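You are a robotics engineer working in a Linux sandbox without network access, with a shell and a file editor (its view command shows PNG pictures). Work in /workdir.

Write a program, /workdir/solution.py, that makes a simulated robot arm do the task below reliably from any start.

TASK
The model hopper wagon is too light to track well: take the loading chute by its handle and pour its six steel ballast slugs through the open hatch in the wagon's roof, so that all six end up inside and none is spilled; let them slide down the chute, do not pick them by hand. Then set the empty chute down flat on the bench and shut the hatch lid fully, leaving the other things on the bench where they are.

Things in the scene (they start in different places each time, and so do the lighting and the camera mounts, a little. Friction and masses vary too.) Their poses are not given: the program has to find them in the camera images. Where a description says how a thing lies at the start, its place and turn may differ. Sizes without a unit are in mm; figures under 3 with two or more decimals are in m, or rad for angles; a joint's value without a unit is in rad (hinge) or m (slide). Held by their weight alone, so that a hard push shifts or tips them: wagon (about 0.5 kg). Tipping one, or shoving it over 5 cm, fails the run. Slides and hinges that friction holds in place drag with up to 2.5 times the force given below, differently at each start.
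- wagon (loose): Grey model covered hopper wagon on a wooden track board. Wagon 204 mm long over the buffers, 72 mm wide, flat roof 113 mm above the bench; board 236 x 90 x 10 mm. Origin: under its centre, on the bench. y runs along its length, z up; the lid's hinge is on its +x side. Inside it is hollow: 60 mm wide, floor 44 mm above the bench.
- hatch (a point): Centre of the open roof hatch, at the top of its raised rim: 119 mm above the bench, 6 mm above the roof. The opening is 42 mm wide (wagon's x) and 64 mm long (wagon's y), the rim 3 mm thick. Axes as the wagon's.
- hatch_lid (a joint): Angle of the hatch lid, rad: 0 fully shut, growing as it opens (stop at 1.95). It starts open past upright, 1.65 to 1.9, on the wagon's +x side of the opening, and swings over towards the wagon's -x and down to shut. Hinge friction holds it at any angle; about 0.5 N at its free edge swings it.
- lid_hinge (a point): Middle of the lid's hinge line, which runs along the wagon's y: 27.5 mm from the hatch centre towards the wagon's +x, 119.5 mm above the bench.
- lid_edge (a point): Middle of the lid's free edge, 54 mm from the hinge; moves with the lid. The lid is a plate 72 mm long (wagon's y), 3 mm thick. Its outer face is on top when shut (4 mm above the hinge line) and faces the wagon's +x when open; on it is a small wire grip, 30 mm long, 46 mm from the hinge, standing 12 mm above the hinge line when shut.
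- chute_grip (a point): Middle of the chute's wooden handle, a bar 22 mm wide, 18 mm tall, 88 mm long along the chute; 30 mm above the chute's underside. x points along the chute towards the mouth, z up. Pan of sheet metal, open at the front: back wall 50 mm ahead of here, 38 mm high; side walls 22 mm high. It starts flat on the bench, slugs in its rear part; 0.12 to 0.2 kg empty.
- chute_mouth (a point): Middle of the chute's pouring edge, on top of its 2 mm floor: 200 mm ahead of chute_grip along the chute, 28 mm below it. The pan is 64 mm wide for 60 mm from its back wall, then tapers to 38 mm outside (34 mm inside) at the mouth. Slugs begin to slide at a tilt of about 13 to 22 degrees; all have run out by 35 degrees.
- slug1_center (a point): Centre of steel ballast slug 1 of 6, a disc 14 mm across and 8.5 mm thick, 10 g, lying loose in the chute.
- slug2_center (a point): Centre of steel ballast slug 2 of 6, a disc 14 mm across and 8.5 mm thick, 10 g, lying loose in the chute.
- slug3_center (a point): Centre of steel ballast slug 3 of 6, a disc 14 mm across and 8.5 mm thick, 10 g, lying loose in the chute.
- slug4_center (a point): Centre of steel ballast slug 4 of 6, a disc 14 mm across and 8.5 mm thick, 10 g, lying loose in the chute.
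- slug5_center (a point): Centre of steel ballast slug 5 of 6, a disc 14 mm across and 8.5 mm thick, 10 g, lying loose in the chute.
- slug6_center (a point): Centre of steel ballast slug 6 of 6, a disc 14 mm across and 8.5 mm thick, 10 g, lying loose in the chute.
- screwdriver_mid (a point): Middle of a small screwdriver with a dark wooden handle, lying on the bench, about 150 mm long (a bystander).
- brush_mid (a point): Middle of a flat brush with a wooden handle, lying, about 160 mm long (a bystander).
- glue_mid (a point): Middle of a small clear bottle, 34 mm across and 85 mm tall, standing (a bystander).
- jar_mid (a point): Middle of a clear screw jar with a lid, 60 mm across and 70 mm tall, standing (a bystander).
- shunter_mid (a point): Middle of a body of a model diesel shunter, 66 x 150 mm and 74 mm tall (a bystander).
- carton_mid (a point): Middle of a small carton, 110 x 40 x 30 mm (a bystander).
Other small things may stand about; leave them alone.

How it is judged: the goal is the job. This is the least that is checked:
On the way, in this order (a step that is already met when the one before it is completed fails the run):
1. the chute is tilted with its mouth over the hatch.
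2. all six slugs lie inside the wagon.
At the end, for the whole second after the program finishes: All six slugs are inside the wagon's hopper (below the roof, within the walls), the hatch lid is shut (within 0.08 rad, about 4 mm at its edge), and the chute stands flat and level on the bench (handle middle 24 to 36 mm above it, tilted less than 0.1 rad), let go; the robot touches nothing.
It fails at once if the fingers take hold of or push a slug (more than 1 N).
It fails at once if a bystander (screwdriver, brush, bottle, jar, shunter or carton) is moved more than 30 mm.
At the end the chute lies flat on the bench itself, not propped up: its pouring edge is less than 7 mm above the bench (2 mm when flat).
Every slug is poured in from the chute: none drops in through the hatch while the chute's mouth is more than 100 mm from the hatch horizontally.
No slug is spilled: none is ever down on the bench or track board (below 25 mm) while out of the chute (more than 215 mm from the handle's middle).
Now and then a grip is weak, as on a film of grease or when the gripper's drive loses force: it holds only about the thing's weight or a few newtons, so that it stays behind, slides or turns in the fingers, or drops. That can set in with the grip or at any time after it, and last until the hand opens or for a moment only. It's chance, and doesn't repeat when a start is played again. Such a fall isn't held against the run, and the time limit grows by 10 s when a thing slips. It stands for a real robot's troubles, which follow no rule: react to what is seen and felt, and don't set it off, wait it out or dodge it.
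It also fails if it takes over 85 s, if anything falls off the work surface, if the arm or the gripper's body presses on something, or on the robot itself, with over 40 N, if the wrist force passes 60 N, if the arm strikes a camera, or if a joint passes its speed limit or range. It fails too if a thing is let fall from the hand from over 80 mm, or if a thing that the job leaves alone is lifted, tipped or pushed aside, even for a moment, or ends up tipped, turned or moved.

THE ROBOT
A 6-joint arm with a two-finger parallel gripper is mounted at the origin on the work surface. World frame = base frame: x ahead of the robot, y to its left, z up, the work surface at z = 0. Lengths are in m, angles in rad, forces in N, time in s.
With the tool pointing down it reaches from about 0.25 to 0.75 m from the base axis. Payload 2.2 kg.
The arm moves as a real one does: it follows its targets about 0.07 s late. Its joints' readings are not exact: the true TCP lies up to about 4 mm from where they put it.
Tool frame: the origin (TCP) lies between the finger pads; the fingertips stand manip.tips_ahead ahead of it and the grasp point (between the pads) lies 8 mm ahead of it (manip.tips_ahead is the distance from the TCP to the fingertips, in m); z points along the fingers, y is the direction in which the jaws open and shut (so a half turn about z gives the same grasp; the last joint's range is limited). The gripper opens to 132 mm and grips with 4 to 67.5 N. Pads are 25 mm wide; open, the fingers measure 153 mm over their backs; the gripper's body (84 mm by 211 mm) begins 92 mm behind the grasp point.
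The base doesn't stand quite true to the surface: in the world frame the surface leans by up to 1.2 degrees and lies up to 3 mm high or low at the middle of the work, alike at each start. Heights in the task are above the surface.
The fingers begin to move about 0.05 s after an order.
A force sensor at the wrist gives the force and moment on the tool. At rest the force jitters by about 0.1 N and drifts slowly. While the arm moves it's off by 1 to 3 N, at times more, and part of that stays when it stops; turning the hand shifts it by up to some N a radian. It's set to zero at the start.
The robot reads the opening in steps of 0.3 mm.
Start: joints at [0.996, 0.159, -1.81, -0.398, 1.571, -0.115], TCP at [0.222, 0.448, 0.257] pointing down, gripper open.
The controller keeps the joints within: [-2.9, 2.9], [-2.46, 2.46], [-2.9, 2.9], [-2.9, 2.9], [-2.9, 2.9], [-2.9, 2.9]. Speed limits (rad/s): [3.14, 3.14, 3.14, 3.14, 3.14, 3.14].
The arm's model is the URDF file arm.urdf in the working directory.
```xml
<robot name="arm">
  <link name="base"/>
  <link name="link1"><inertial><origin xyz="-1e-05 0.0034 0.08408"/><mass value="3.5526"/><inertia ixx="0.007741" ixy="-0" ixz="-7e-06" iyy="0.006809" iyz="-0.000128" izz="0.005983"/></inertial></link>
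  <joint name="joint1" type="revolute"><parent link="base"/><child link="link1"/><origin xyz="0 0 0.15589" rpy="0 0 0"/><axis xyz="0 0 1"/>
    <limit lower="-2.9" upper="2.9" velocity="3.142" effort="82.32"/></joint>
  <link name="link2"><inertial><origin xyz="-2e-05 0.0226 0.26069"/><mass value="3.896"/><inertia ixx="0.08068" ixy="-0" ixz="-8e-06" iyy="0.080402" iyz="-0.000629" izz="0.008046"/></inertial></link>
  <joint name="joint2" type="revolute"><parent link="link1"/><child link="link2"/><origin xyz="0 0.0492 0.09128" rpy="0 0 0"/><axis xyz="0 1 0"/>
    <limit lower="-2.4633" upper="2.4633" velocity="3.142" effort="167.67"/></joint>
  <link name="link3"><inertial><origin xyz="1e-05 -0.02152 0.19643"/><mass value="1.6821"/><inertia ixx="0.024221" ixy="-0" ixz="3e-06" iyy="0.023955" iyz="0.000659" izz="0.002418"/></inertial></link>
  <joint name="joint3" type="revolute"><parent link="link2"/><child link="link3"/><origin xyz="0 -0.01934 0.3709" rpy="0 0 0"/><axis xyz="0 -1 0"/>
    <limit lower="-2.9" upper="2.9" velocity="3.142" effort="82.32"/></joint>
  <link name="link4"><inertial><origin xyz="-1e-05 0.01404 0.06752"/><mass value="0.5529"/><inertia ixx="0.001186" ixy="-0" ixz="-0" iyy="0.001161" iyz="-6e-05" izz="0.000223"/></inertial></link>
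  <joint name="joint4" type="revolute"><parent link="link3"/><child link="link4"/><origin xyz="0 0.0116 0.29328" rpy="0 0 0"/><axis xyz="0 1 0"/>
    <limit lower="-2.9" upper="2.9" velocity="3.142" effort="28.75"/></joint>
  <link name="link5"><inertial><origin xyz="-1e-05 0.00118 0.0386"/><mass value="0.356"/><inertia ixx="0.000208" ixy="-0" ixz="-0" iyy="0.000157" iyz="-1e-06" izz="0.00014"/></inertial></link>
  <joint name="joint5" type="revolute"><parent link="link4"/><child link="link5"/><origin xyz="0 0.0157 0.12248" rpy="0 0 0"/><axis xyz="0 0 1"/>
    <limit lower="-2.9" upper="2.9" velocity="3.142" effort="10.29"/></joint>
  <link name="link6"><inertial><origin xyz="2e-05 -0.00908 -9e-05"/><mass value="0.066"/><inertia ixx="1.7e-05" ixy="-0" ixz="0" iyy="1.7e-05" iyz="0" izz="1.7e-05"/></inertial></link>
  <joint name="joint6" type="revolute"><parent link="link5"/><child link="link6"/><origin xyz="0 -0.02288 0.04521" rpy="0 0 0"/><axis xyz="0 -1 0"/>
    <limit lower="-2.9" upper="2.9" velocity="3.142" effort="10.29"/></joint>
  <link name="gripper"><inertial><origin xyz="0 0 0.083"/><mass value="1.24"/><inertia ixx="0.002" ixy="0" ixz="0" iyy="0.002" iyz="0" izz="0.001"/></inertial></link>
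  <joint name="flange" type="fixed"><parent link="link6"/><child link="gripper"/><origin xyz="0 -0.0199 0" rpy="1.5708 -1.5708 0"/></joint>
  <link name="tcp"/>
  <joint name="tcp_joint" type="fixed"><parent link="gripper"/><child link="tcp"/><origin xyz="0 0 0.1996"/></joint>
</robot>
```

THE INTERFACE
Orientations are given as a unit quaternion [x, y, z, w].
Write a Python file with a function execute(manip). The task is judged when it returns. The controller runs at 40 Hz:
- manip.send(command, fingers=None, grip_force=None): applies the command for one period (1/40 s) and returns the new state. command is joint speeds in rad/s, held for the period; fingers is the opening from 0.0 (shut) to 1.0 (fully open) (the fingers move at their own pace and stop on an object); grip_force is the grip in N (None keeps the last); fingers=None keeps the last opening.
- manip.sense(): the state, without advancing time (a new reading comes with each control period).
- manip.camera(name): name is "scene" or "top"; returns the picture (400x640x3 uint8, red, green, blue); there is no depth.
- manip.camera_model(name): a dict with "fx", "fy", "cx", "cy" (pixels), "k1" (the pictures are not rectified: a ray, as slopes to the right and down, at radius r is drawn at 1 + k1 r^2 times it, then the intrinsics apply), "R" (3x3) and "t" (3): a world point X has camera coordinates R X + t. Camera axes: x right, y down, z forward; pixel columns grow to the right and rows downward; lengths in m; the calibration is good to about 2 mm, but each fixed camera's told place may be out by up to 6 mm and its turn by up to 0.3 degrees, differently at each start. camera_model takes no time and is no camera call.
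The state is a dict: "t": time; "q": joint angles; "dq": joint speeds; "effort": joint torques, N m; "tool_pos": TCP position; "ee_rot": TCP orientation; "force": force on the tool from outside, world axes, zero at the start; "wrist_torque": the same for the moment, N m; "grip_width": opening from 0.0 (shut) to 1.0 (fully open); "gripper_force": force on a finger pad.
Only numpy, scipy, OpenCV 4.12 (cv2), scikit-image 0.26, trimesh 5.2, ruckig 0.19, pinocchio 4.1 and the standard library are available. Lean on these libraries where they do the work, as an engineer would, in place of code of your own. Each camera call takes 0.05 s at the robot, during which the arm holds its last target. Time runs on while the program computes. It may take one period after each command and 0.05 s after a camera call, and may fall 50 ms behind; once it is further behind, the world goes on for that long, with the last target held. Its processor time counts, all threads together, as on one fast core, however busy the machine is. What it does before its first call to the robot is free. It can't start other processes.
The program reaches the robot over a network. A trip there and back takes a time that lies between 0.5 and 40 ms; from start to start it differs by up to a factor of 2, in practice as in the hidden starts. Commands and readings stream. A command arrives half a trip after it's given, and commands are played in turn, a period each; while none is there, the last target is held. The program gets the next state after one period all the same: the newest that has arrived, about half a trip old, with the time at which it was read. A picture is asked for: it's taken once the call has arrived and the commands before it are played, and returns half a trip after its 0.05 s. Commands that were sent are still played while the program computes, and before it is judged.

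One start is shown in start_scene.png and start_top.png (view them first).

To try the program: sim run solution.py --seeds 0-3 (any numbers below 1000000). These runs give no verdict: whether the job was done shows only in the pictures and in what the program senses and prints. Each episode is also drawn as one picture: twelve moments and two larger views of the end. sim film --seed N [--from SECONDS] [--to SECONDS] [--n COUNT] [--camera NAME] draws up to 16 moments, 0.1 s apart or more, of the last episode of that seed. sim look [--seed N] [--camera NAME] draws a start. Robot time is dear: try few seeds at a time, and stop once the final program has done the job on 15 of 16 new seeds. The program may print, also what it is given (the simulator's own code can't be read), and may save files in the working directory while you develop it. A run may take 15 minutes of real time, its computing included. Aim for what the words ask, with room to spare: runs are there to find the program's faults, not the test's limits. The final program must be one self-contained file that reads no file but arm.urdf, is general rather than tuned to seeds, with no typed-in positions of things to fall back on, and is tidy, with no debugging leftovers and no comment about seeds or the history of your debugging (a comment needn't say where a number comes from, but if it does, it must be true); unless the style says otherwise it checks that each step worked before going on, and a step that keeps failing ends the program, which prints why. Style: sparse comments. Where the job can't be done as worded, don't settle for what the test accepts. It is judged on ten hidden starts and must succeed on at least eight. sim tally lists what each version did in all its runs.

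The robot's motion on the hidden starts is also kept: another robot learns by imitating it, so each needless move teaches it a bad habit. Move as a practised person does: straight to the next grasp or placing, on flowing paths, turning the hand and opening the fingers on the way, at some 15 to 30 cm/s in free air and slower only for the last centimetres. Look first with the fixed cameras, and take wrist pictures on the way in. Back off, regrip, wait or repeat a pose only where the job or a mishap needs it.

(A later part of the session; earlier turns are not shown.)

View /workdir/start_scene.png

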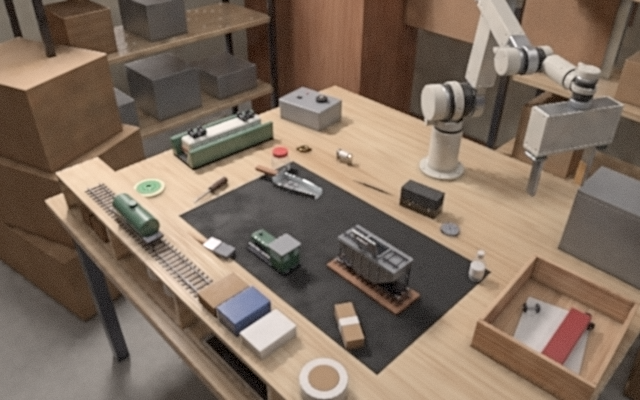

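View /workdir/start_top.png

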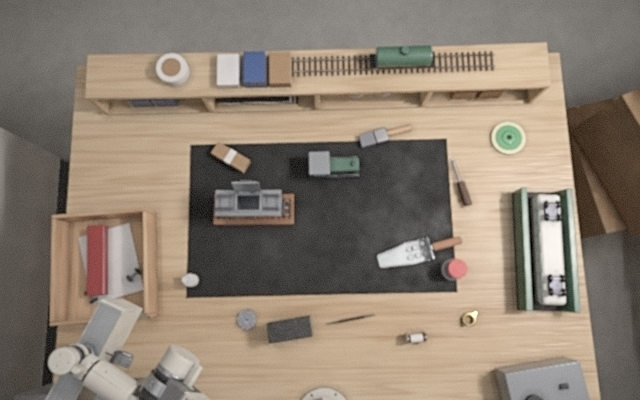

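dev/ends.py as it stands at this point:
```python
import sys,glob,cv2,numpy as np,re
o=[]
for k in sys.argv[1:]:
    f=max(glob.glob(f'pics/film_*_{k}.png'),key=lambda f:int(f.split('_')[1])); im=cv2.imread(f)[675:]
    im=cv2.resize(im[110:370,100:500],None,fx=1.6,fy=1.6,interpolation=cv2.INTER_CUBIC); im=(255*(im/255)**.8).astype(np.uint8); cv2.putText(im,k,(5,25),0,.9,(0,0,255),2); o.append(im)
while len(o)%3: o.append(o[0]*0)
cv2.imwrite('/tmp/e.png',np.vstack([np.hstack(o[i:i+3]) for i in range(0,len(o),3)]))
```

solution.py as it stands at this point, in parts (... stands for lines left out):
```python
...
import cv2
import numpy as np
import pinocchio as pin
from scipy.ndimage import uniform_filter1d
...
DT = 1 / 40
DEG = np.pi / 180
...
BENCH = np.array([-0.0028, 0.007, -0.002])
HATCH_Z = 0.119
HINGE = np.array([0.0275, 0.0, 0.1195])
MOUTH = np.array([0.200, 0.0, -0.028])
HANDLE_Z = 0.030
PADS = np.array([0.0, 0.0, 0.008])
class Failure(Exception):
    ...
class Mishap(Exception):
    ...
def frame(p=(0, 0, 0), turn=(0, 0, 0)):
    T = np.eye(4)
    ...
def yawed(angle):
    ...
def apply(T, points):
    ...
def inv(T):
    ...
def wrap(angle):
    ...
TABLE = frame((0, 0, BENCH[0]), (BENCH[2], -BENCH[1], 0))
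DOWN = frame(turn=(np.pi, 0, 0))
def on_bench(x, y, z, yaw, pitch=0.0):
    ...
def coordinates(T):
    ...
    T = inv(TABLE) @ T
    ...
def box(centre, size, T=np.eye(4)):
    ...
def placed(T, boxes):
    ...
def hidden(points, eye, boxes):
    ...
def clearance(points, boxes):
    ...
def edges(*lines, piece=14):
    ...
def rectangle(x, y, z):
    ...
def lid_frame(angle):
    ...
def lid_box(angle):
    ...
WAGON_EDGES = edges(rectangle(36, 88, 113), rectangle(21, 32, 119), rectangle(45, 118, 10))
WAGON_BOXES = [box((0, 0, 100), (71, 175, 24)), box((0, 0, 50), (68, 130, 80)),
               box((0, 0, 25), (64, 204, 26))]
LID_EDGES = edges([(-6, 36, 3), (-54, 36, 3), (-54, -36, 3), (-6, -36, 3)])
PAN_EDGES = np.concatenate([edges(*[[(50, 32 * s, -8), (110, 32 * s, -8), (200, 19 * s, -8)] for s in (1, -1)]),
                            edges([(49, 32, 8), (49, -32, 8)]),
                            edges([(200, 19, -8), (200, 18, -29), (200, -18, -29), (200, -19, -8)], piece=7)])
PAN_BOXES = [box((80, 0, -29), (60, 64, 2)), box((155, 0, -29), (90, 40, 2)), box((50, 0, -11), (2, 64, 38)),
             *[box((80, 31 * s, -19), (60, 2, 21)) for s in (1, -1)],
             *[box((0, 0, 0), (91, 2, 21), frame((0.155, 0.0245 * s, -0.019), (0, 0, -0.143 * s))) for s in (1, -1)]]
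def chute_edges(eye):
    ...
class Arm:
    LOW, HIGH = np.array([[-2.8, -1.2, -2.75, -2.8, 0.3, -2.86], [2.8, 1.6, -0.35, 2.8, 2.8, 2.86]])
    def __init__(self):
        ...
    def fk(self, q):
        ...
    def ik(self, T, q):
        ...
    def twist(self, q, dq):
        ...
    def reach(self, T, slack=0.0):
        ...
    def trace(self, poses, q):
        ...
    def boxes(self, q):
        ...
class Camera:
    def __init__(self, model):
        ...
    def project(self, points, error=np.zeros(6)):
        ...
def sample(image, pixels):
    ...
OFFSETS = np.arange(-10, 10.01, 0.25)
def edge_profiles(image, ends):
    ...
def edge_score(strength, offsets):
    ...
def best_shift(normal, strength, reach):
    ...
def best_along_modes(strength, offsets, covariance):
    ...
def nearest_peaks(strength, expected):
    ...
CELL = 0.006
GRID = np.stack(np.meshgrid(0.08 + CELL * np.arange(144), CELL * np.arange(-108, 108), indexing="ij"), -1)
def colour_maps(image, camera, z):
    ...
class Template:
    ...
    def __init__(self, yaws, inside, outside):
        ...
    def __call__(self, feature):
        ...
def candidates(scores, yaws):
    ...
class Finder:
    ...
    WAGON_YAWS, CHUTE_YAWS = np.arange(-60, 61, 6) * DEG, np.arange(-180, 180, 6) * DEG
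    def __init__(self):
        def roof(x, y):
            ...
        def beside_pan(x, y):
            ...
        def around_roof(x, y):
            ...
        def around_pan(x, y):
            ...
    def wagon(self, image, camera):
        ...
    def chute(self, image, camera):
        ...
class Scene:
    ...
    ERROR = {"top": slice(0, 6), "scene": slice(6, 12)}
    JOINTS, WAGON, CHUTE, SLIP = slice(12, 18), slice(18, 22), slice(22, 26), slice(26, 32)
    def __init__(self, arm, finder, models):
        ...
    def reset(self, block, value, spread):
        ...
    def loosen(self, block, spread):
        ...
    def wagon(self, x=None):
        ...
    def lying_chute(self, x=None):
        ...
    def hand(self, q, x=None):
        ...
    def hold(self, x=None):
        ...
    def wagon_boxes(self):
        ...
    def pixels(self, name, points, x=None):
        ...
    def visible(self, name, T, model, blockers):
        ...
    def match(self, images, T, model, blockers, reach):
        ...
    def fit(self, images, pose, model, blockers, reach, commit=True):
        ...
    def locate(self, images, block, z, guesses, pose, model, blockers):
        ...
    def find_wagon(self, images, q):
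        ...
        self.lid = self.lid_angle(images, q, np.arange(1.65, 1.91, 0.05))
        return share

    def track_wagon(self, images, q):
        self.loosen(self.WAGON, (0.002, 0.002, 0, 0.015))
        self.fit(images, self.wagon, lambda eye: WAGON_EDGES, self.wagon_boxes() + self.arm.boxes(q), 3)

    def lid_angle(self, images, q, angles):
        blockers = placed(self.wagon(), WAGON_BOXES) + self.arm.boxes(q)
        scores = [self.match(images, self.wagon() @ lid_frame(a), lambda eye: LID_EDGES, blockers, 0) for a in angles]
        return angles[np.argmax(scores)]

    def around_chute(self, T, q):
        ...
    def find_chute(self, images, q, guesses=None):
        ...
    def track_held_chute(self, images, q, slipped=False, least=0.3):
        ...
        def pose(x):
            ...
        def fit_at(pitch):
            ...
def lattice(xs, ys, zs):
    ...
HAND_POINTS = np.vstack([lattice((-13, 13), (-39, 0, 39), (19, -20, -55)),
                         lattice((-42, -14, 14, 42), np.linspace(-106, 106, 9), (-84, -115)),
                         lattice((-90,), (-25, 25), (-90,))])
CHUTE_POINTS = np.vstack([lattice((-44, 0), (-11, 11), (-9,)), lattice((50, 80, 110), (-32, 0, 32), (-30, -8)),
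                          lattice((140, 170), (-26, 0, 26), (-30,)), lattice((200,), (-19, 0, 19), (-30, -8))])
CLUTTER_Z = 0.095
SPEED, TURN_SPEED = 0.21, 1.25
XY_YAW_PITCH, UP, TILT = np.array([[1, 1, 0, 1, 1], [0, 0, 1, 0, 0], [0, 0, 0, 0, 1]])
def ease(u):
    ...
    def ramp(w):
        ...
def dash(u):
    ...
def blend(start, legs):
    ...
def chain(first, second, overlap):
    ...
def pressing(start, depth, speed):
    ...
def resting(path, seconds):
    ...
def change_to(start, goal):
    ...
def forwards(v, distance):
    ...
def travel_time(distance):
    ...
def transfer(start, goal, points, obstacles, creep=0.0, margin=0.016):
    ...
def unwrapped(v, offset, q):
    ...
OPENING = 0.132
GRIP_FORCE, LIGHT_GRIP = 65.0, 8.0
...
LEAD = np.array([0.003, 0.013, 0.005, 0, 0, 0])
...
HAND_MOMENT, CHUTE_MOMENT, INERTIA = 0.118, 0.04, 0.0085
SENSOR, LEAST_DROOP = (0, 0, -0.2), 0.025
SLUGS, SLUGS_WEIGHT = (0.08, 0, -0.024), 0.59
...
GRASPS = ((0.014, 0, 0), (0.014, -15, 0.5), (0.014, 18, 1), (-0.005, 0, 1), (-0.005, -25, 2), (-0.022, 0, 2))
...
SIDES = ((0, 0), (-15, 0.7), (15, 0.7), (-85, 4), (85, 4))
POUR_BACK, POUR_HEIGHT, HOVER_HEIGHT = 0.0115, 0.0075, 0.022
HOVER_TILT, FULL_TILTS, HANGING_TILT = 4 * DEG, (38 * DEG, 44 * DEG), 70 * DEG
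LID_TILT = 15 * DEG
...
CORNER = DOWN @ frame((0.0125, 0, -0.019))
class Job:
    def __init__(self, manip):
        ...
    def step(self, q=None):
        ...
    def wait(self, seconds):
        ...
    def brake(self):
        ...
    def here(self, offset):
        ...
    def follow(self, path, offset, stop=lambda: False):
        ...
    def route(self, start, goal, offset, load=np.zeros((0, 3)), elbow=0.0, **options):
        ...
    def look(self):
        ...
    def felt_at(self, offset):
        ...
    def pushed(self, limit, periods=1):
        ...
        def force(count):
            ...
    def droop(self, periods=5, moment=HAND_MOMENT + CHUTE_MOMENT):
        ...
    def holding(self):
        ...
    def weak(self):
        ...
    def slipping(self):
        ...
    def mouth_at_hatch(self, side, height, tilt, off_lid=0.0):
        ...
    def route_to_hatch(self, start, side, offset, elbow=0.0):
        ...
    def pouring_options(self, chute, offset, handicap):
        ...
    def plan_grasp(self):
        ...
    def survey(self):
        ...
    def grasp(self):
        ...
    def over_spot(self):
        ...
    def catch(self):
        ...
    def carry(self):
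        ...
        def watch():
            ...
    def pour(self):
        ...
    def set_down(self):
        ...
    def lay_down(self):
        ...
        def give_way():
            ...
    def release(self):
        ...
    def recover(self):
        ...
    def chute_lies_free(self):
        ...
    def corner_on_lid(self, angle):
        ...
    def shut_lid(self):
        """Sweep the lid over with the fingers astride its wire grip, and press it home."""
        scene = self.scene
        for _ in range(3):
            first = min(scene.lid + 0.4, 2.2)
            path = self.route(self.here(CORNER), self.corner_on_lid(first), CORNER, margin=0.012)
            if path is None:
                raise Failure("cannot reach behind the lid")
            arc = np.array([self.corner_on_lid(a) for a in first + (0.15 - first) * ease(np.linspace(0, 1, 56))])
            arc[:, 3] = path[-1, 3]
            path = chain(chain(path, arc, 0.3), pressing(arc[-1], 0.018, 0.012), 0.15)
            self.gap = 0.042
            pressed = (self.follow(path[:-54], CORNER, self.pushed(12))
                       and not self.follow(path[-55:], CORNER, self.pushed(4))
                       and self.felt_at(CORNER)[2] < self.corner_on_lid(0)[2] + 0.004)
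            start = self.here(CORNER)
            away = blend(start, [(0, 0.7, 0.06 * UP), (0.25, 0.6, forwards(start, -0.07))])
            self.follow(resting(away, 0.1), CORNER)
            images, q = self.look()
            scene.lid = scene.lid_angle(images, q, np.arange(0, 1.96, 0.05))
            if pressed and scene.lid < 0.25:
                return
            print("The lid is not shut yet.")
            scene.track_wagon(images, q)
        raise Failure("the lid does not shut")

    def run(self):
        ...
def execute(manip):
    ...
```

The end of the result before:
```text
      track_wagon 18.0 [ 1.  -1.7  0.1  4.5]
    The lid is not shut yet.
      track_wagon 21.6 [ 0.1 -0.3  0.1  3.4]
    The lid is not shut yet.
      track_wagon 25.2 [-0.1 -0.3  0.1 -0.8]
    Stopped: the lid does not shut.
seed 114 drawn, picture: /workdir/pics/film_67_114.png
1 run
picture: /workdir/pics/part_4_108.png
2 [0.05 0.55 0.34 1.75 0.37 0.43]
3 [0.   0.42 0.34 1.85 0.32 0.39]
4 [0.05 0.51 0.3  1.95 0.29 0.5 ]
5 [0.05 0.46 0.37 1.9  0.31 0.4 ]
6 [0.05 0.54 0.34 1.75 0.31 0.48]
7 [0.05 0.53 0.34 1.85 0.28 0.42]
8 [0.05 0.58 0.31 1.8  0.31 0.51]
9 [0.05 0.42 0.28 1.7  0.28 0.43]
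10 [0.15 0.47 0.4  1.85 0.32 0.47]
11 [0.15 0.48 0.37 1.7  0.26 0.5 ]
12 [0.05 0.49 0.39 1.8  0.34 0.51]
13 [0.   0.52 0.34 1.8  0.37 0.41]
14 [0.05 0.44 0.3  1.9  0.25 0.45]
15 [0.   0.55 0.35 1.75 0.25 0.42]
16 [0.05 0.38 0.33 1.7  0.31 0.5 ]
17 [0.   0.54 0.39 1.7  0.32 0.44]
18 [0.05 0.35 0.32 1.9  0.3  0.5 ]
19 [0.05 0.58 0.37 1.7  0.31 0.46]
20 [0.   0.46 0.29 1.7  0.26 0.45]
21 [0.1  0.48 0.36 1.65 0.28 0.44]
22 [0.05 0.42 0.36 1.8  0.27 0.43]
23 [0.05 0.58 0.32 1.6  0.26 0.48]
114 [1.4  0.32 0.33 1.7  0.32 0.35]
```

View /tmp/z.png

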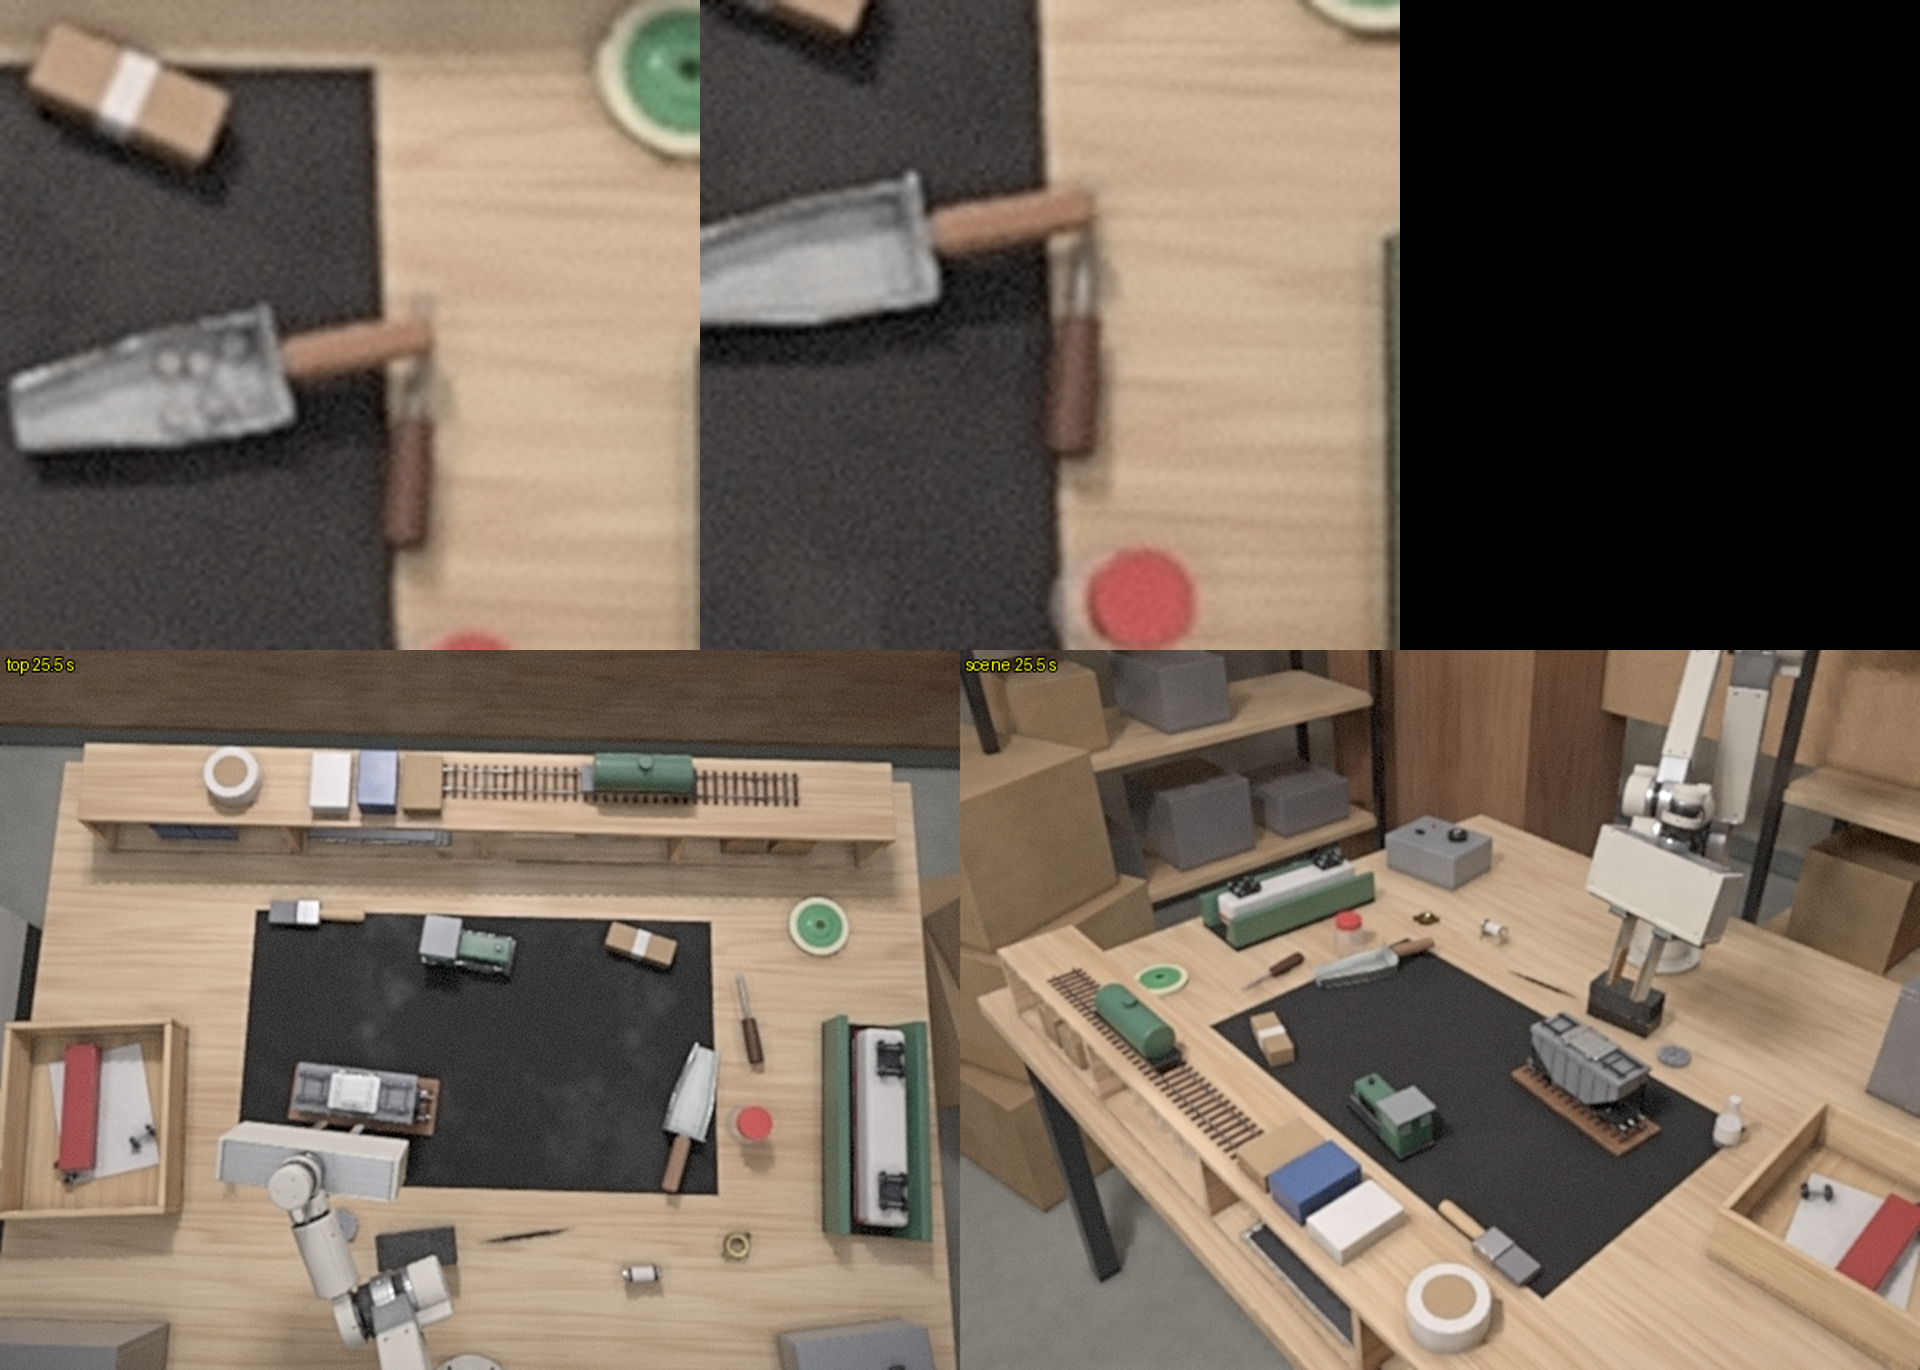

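```bash
cd /workdir; python - <<'E'
s=open('solution.py').read()
def r(a,b):
    global s
    assert a in s,a
    s=s.replace(a,b)
r("def lid_angle(self, images, q, angles):","def lid_angle(self, images, q, angles, felt_shut=False):")
r("return angles[np.argmax(scores)]","return angles[np.argmax(scores + 0.07 * felt_shut * (angles < 0.2))]")
r("np.arange(0, 1.96, 0.05))","np.arange(0, 1.96, 0.05), pressed)")
open('solution.py','w').write(s)
E
sim run solution.py --seeds 114 | grep -v drawn; sim run solution.py --seeds 200-207 | grep -v -e drawn -e printed; python dev/ends.py 114 200 201 202 203 204 205 206 207
```

View /tmp/e.png

```text
seed 114: ran (19.4 s, 0.14 s of it while the program computed)
  peaks (forces smoothed over 0.04 s; joint_speed as a share of its limit): {'wrist_N': 7.79, 'joint_speed': 0.72}
  printed:
    Chute set down and lid shut; slugs poured.
1 run
seed 200: ran (23.4 s, 0.18 s of it while the program computed)
  peaks (forces smoothed over 0.04 s; joint_speed as a share of its limit): {'wrist_N': 7.06, 'joint_speed': 0.48}
    Chute set down and lid shut; slugs poured.
seed 201: ran (24.17 s, 0.16 s of it while the program computed)
  peaks (forces smoothed over 0.04 s; joint_speed as a share of its limit): {'wrist_N': 6.22, 'joint_speed': 0.55}
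    Chute set down and lid shut; slugs poured.
seed 202: ran (24.5 s, 0.12 s of it while the program computed)
  peaks (forces smoothed over 0.04 s; joint_speed as a share of its limit): {'wrist_N': 7.86, 'joint_speed': 0.55}
    Chute set down and lid shut; slugs poured.
seed 203: ran (23.07 s, 0.17 s of it while the program computed)
  peaks (forces smoothed over 0.04 s; joint_speed as a share of its limit): {'wrist_N': 7.08, 'joint_speed': 0.61}
    Mishap at 4.8 s: the chute slipped as it was lifted.
    Chute set down and lid shut; slugs poured.
seed 204: ran (24.62 s, 0.17 s of it while the program computed)
  peaks (forces smoothed over 0.04 s; joint_speed as a share of its limit): {'wrist_N': 7.94, 'joint_speed': 0.48}
    Chute set down and lid shut; slugs poured.
seed 205: ran (26.12 s, 0.15 s of it while the program computed)
  peaks (forces smoothed over 0.04 s; joint_speed as a share of its limit): {'wrist_N': 7.45, 'joint_speed': 0.59}
    Chute set down and lid shut; slugs poured.
seed 206: ran (22.81 s, 0.12 s of it while the program computed)
  peaks (forces smoothed over 0.04 s; joint_speed as a share of its limit): {'wrist_N': 9.57, 'joint_speed': 0.5}
    Chute set down and lid shut; slugs poured.
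seed 207: ran (20.57 s, 0.13 s of it while the program computed)
  peaks (forces smoothed over 0.04 s; joint_speed as a share of its limit): {'wrist_N': 6.68, 'joint_speed': 0.57}
    Chute set down and lid shut; slugs poured.
8 run
```

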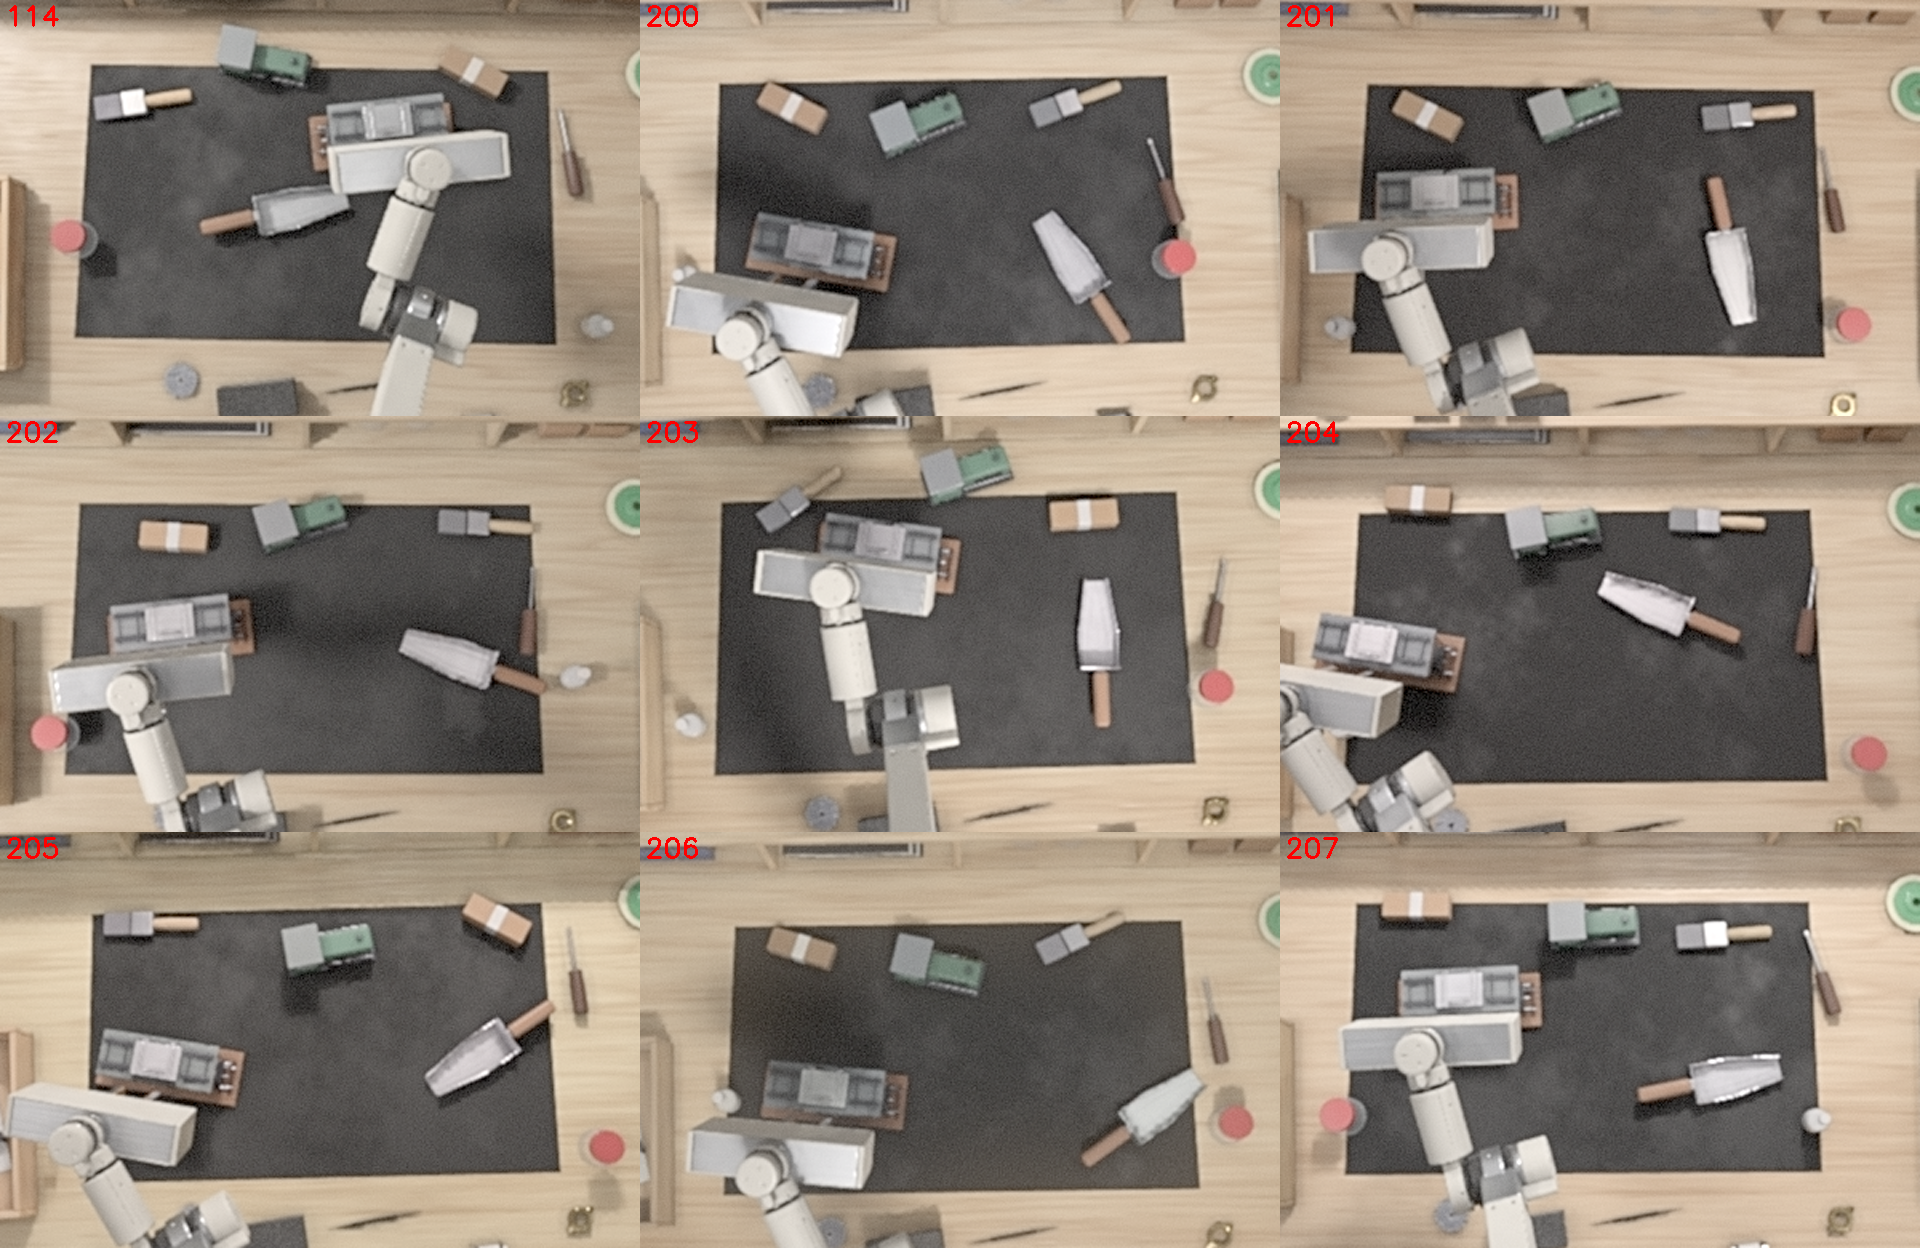

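```bash
cd /workdir; sim run solution.py --seeds 208-215 | grep -v -e drawn -e printed; python dev/ends.py 208 209 210 211 212 213 214 215
python - <<'E'
import glob,cv2,numpy as np
o=[]
for k in range(200,216):
    im=cv2.imread(max(glob.glob(f'/workdir/pics/film_*_{k}.png')))[675:,600:]
    im=cv2.resize(im[130:400,130:500],None,fx=1.35,fy=1.35,interpolation=cv2.INTER_CUBIC); im=(255*(im/255)**.75).astype(np.uint8); cv2.putText(im,str(k),(5,25),0,.8,(0,0,255),2); o.append(im)
cv2.imwrite('/tmp/z.png',np.vstack([np.hstack(o[i:i+4]) for i in range(0,16,4)]))
E
sim tally | tail -8; grep -n -i -e seed -e "open(" -e pickle solution.py; awk 'length>120' solution.py
```

View /tmp/e.png

View /tmp/z.png

```text
seed 208: ran (23.05 s, 0.13 s of it while the program computed)
  peaks (forces smoothed over 0.04 s; joint_speed as a share of its limit): {'wrist_N': 7.39, 'joint_speed': 0.7}
    Chute set down and lid shut; slugs poured.
seed 209: ran (21.03 s, 0.16 s of it while the program computed)
  peaks (forces smoothed over 0.04 s; joint_speed as a share of its limit): {'wrist_N': 6.08, 'joint_speed': 0.54}
    Chute set down and lid shut; slugs poured.
seed 210: ran (21.87 s, 0.15 s of it while the program computed)
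  peaks (forces smoothed over 0.04 s; joint_speed as a share of its limit): {'wrist_N': 7.84, 'joint_speed': 0.42}
    Chute set down and lid shut; slugs poured.
seed 211: ran (18.64 s, 0.14 s of it while the program computed)
  peaks (forces smoothed over 0.04 s; joint_speed as a share of its limit): {'wrist_N': 7.11, 'joint_speed': 0.53}
    Chute set down and lid shut; slugs poured.
seed 212: ran (22.8 s, 0.16 s of it while the program computed)
  peaks (forces smoothed over 0.04 s; joint_speed as a share of its limit): {'wrist_N': 7.53, 'joint_speed': 0.54}
    Chute set down and lid shut; slugs poured.
seed 213: ran (18.45 s, 0.11 s of it while the program computed)
  peaks (forces smoothed over 0.04 s; joint_speed as a share of its limit): {'wrist_N': 7.15, 'joint_speed': 0.58}
    Chute set down and lid shut; slugs poured.
seed 214: ran (19.62 s, 0.12 s of it while the program computed)
  peaks (forces smoothed over 0.04 s; joint_speed as a share of its limit): {'wrist_N': 5.98, 'joint_speed': 0.58}
    Chute set down and lid shut; slugs poured.
seed 215: ran (19.97 s, 0.13 s of it while the program computed)
  peaks (forces smoothed over 0.04 s; joint_speed as a share of its limit): {'wrist_N': 6.76, 'joint_speed': 0.55}
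    Chute set down and lid shut; slugs poured.
8 run
version 11, dev/logged21.py: 1 runs, on seeds 21; peak wrist force 52 N, highest fall 41 mm, largest shift of a thing to be left alone 0 mm
version 12, dev/logged22.py: 1 runs, on seeds 22; peak wrist force 7 N, highest fall 44 mm, largest shift of a thing to be left alone 0 mm
version 13, dev/logged21.py: 1 runs, on seeds 21; peak wrist force 8 N, highest fall 46 mm, largest shift of a thing to be left alone 0 mm
version 14, dev/logged23.py: 1 runs, on seeds 23; peak wrist force 8 N, highest fall 49 mm, largest shift of a thing to be left alone 0 mm
version 15, dev/logged3.py: 1 runs, on seeds 3; peak wrist force 6 N, highest fall 66 mm, largest shift of a thing to be left alone 0 mm
version 16, solution.py: 16 runs, on seeds 100-115; peak wrist force 9 N, highest fall 62 mm, largest shift of a thing to be left alone 0 mm
version 17, dev/logged114.py: 1 runs, on seeds 114; peak wrist force 8 N, highest fall 43 mm, largest shift of a thing to be left alone 0 mm
version 18, solution.py as it stands: 17 runs, on seeds 114,200-215; peak wrist force 10 N, highest fall 56 mm, largest shift of a thing to be left alone 0 mm
```

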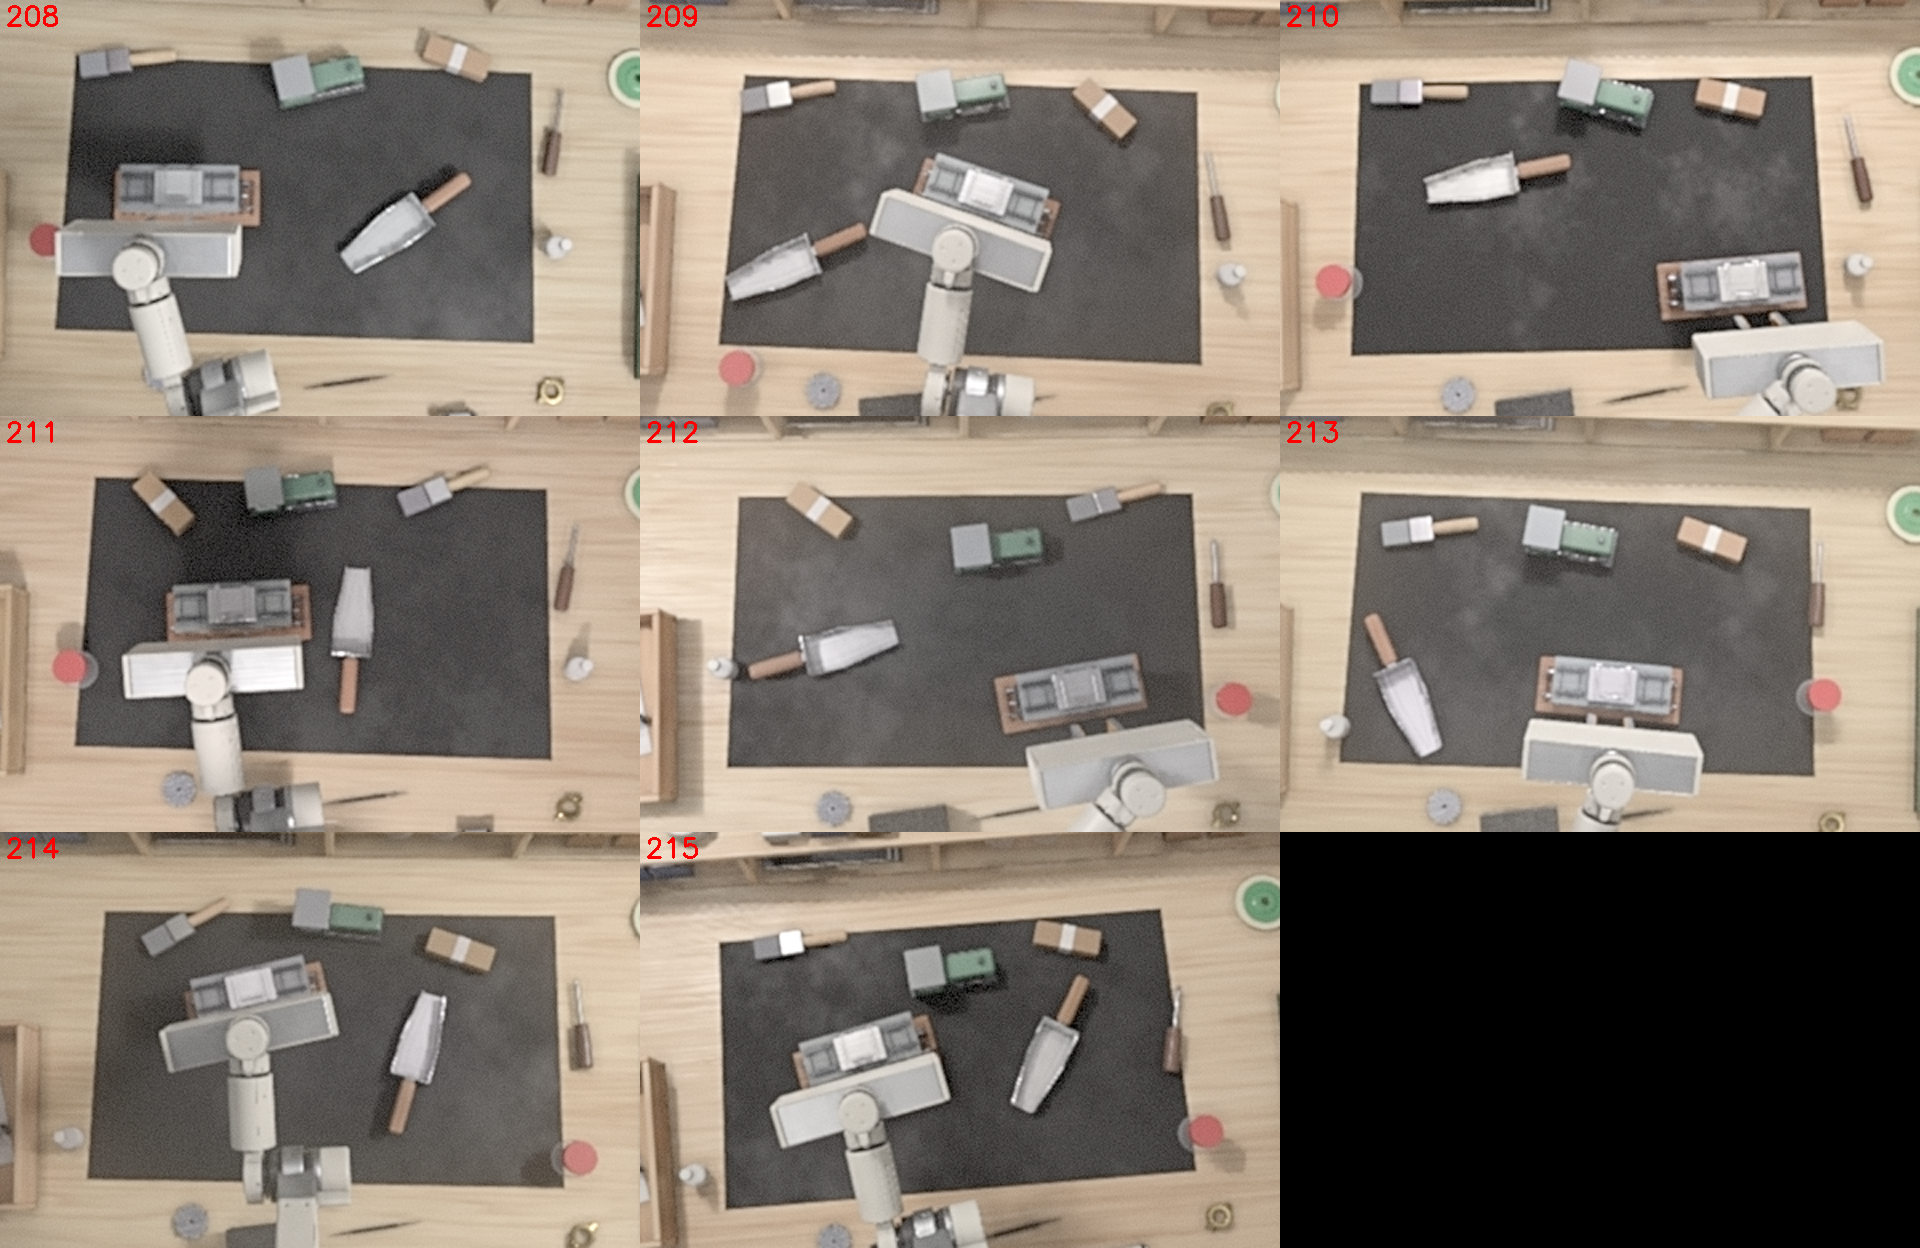

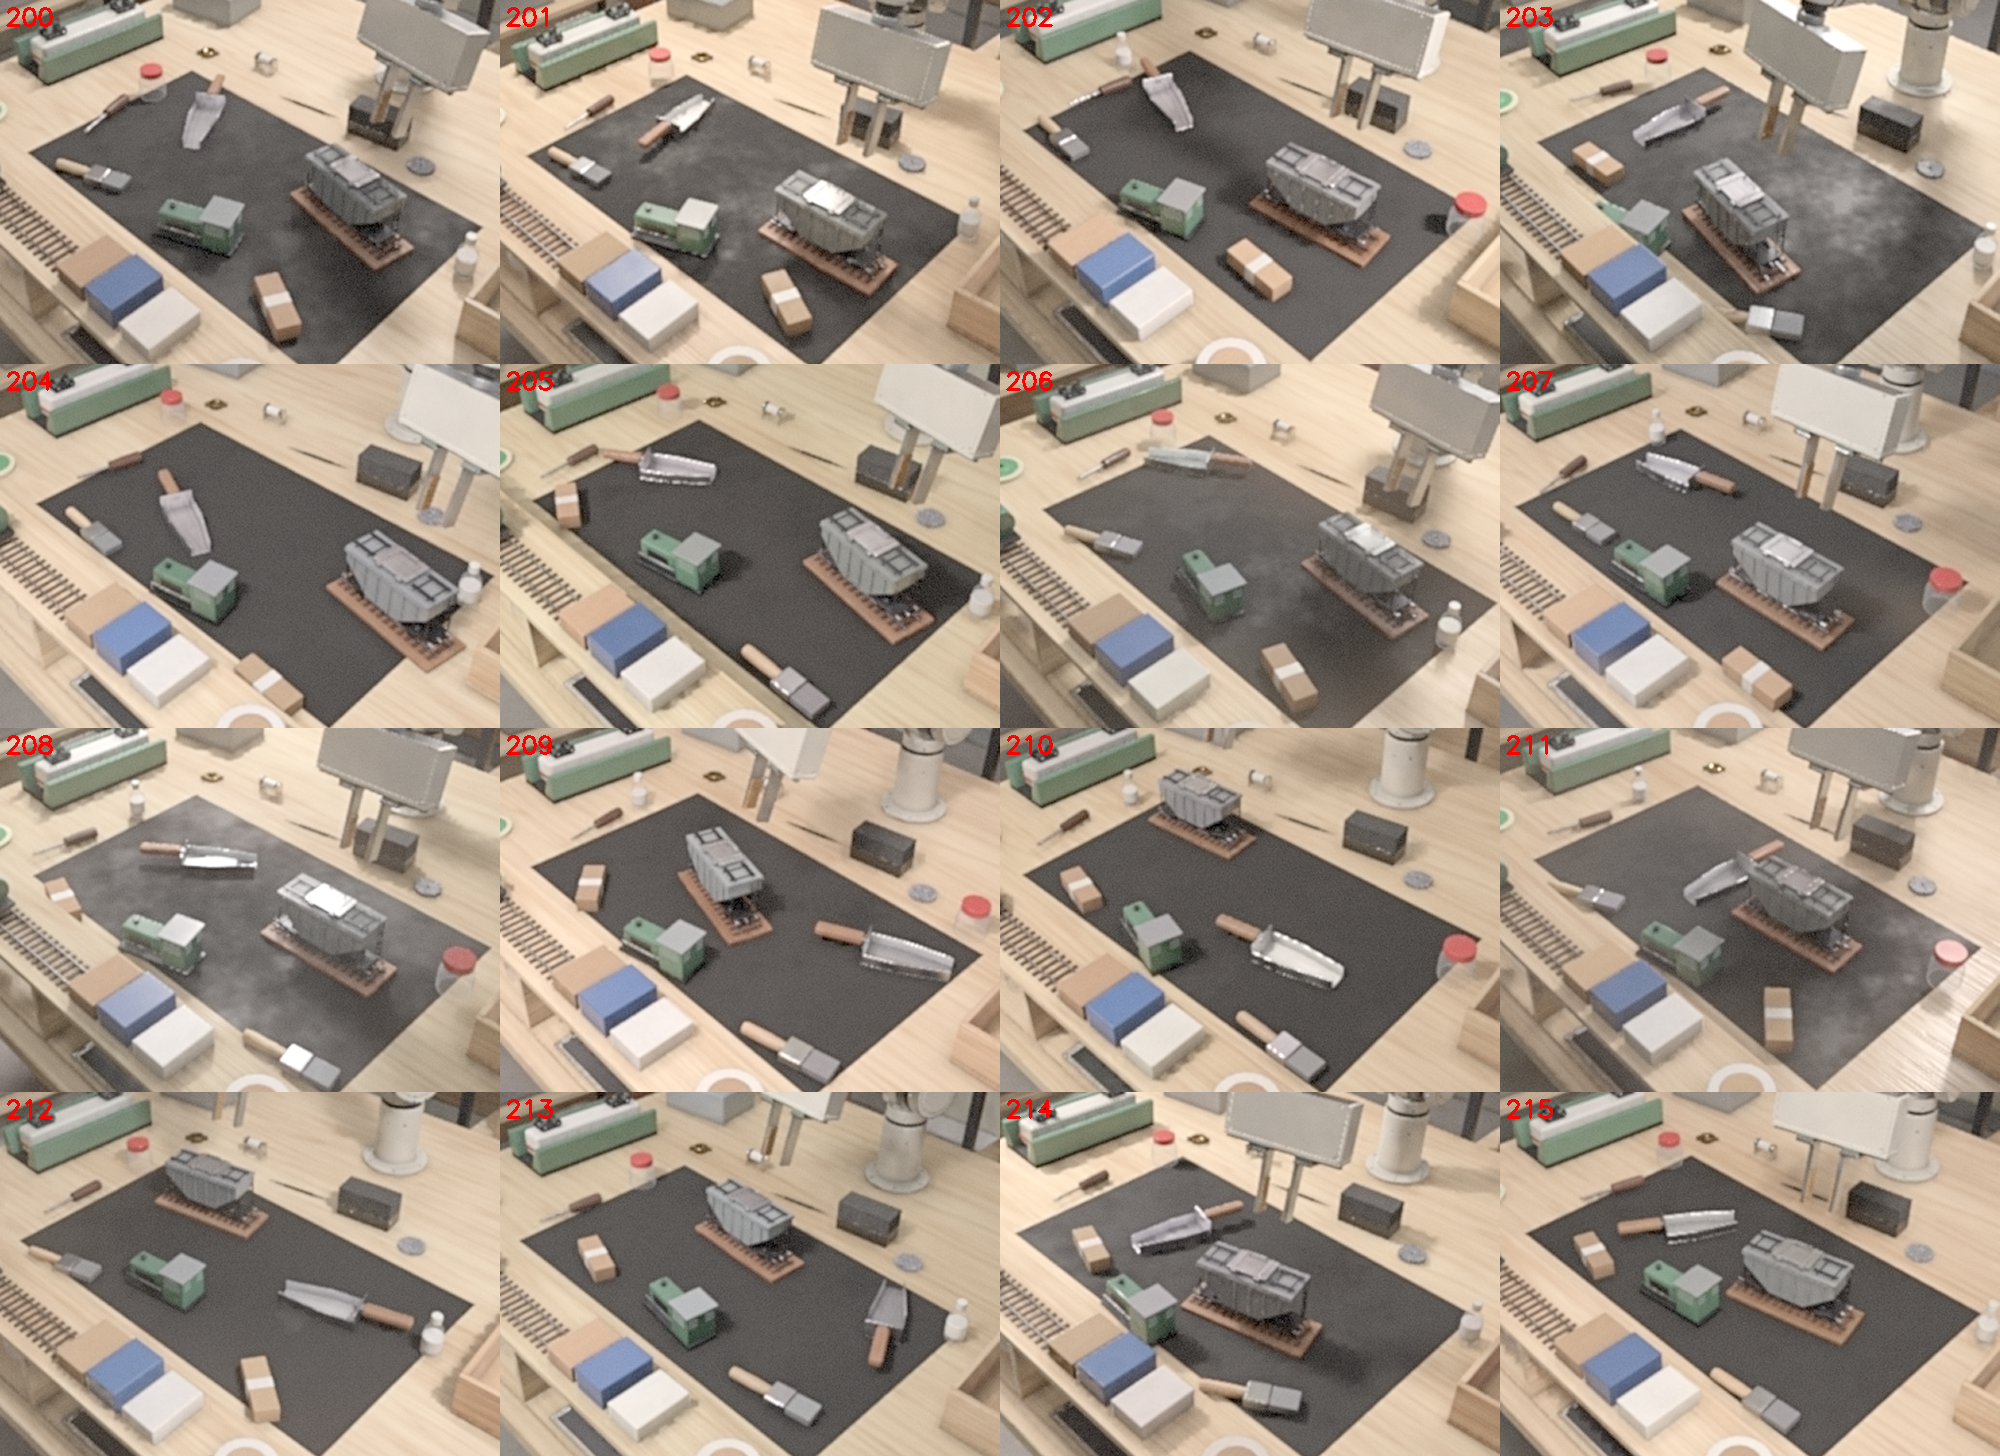

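```bash
cd /workdir && python3 -m py_compile solution.py && wc -l solution.py && sim tally | tail -15
```

```text
1009 solution.py
versions 1-6: 41 runs
version 7, dev/logged18.py: 1 runs, on seeds 18; peak wrist force 7 N, highest fall 107 mm, largest shift of a thing to be left alone 0 mm
version 8, dev/logged19.py: 1 runs, on seeds 19; peak wrist force 7 N, highest fall 43 mm, largest shift of a thing to be left alone 0 mm
version 9, dev/logged20.py: 1 runs, on seeds 20; peak wrist force 7 N, highest fall 45 mm, largest shift of a thing to be left alone 0 mm
version 10, dev/logged18.py: 1 runs, on seeds 18; peak wrist force 8 N, highest fall 142 mm, largest shift of a thing to be left alone 0 mm
version 11, dev/logged21.py: 1 runs, on seeds 21; peak wrist force 52 N, highest fall 41 mm, largest shift of a thing to be left alone 0 mm
version 12, dev/logged22.py: 1 runs, on seeds 22; peak wrist force 7 N, highest fall 44 mm, largest shift of a thing to be left alone 0 mm
version 13, dev/logged21.py: 1 runs, on seeds 21; peak wrist force 8 N, highest fall 46 mm, largest shift of a thing to be left alone 0 mm
version 14, dev/logged23.py: 1 runs, on seeds 23; peak wrist force 8 N, highest fall 49 mm, largest shift of a thing to be left alone 0 mm
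version 15, dev/logged3.py: 1 runs, on seeds 3; peak wrist force 6 N, highest fall 66 mm, largest shift of a thing to be left alone 0 mm
version 16, solution.py: 16 runs, on seeds 100-115; peak wrist force 9 N, highest fall 62 mm, largest shift of a thing to be left alone 0 mm
version 17, dev/logged114.py: 1 runs, on seeds 114; peak wrist force 8 N, highest fall 43 mm, largest shift of a thing to be left alone 0 mm
version 18, solution.py as it stands: 17 runs, on seeds 114,200-215; peak wrist force 10 N, highest fall 56 mm, largest shift of a thing to be left alone 0 mm
```

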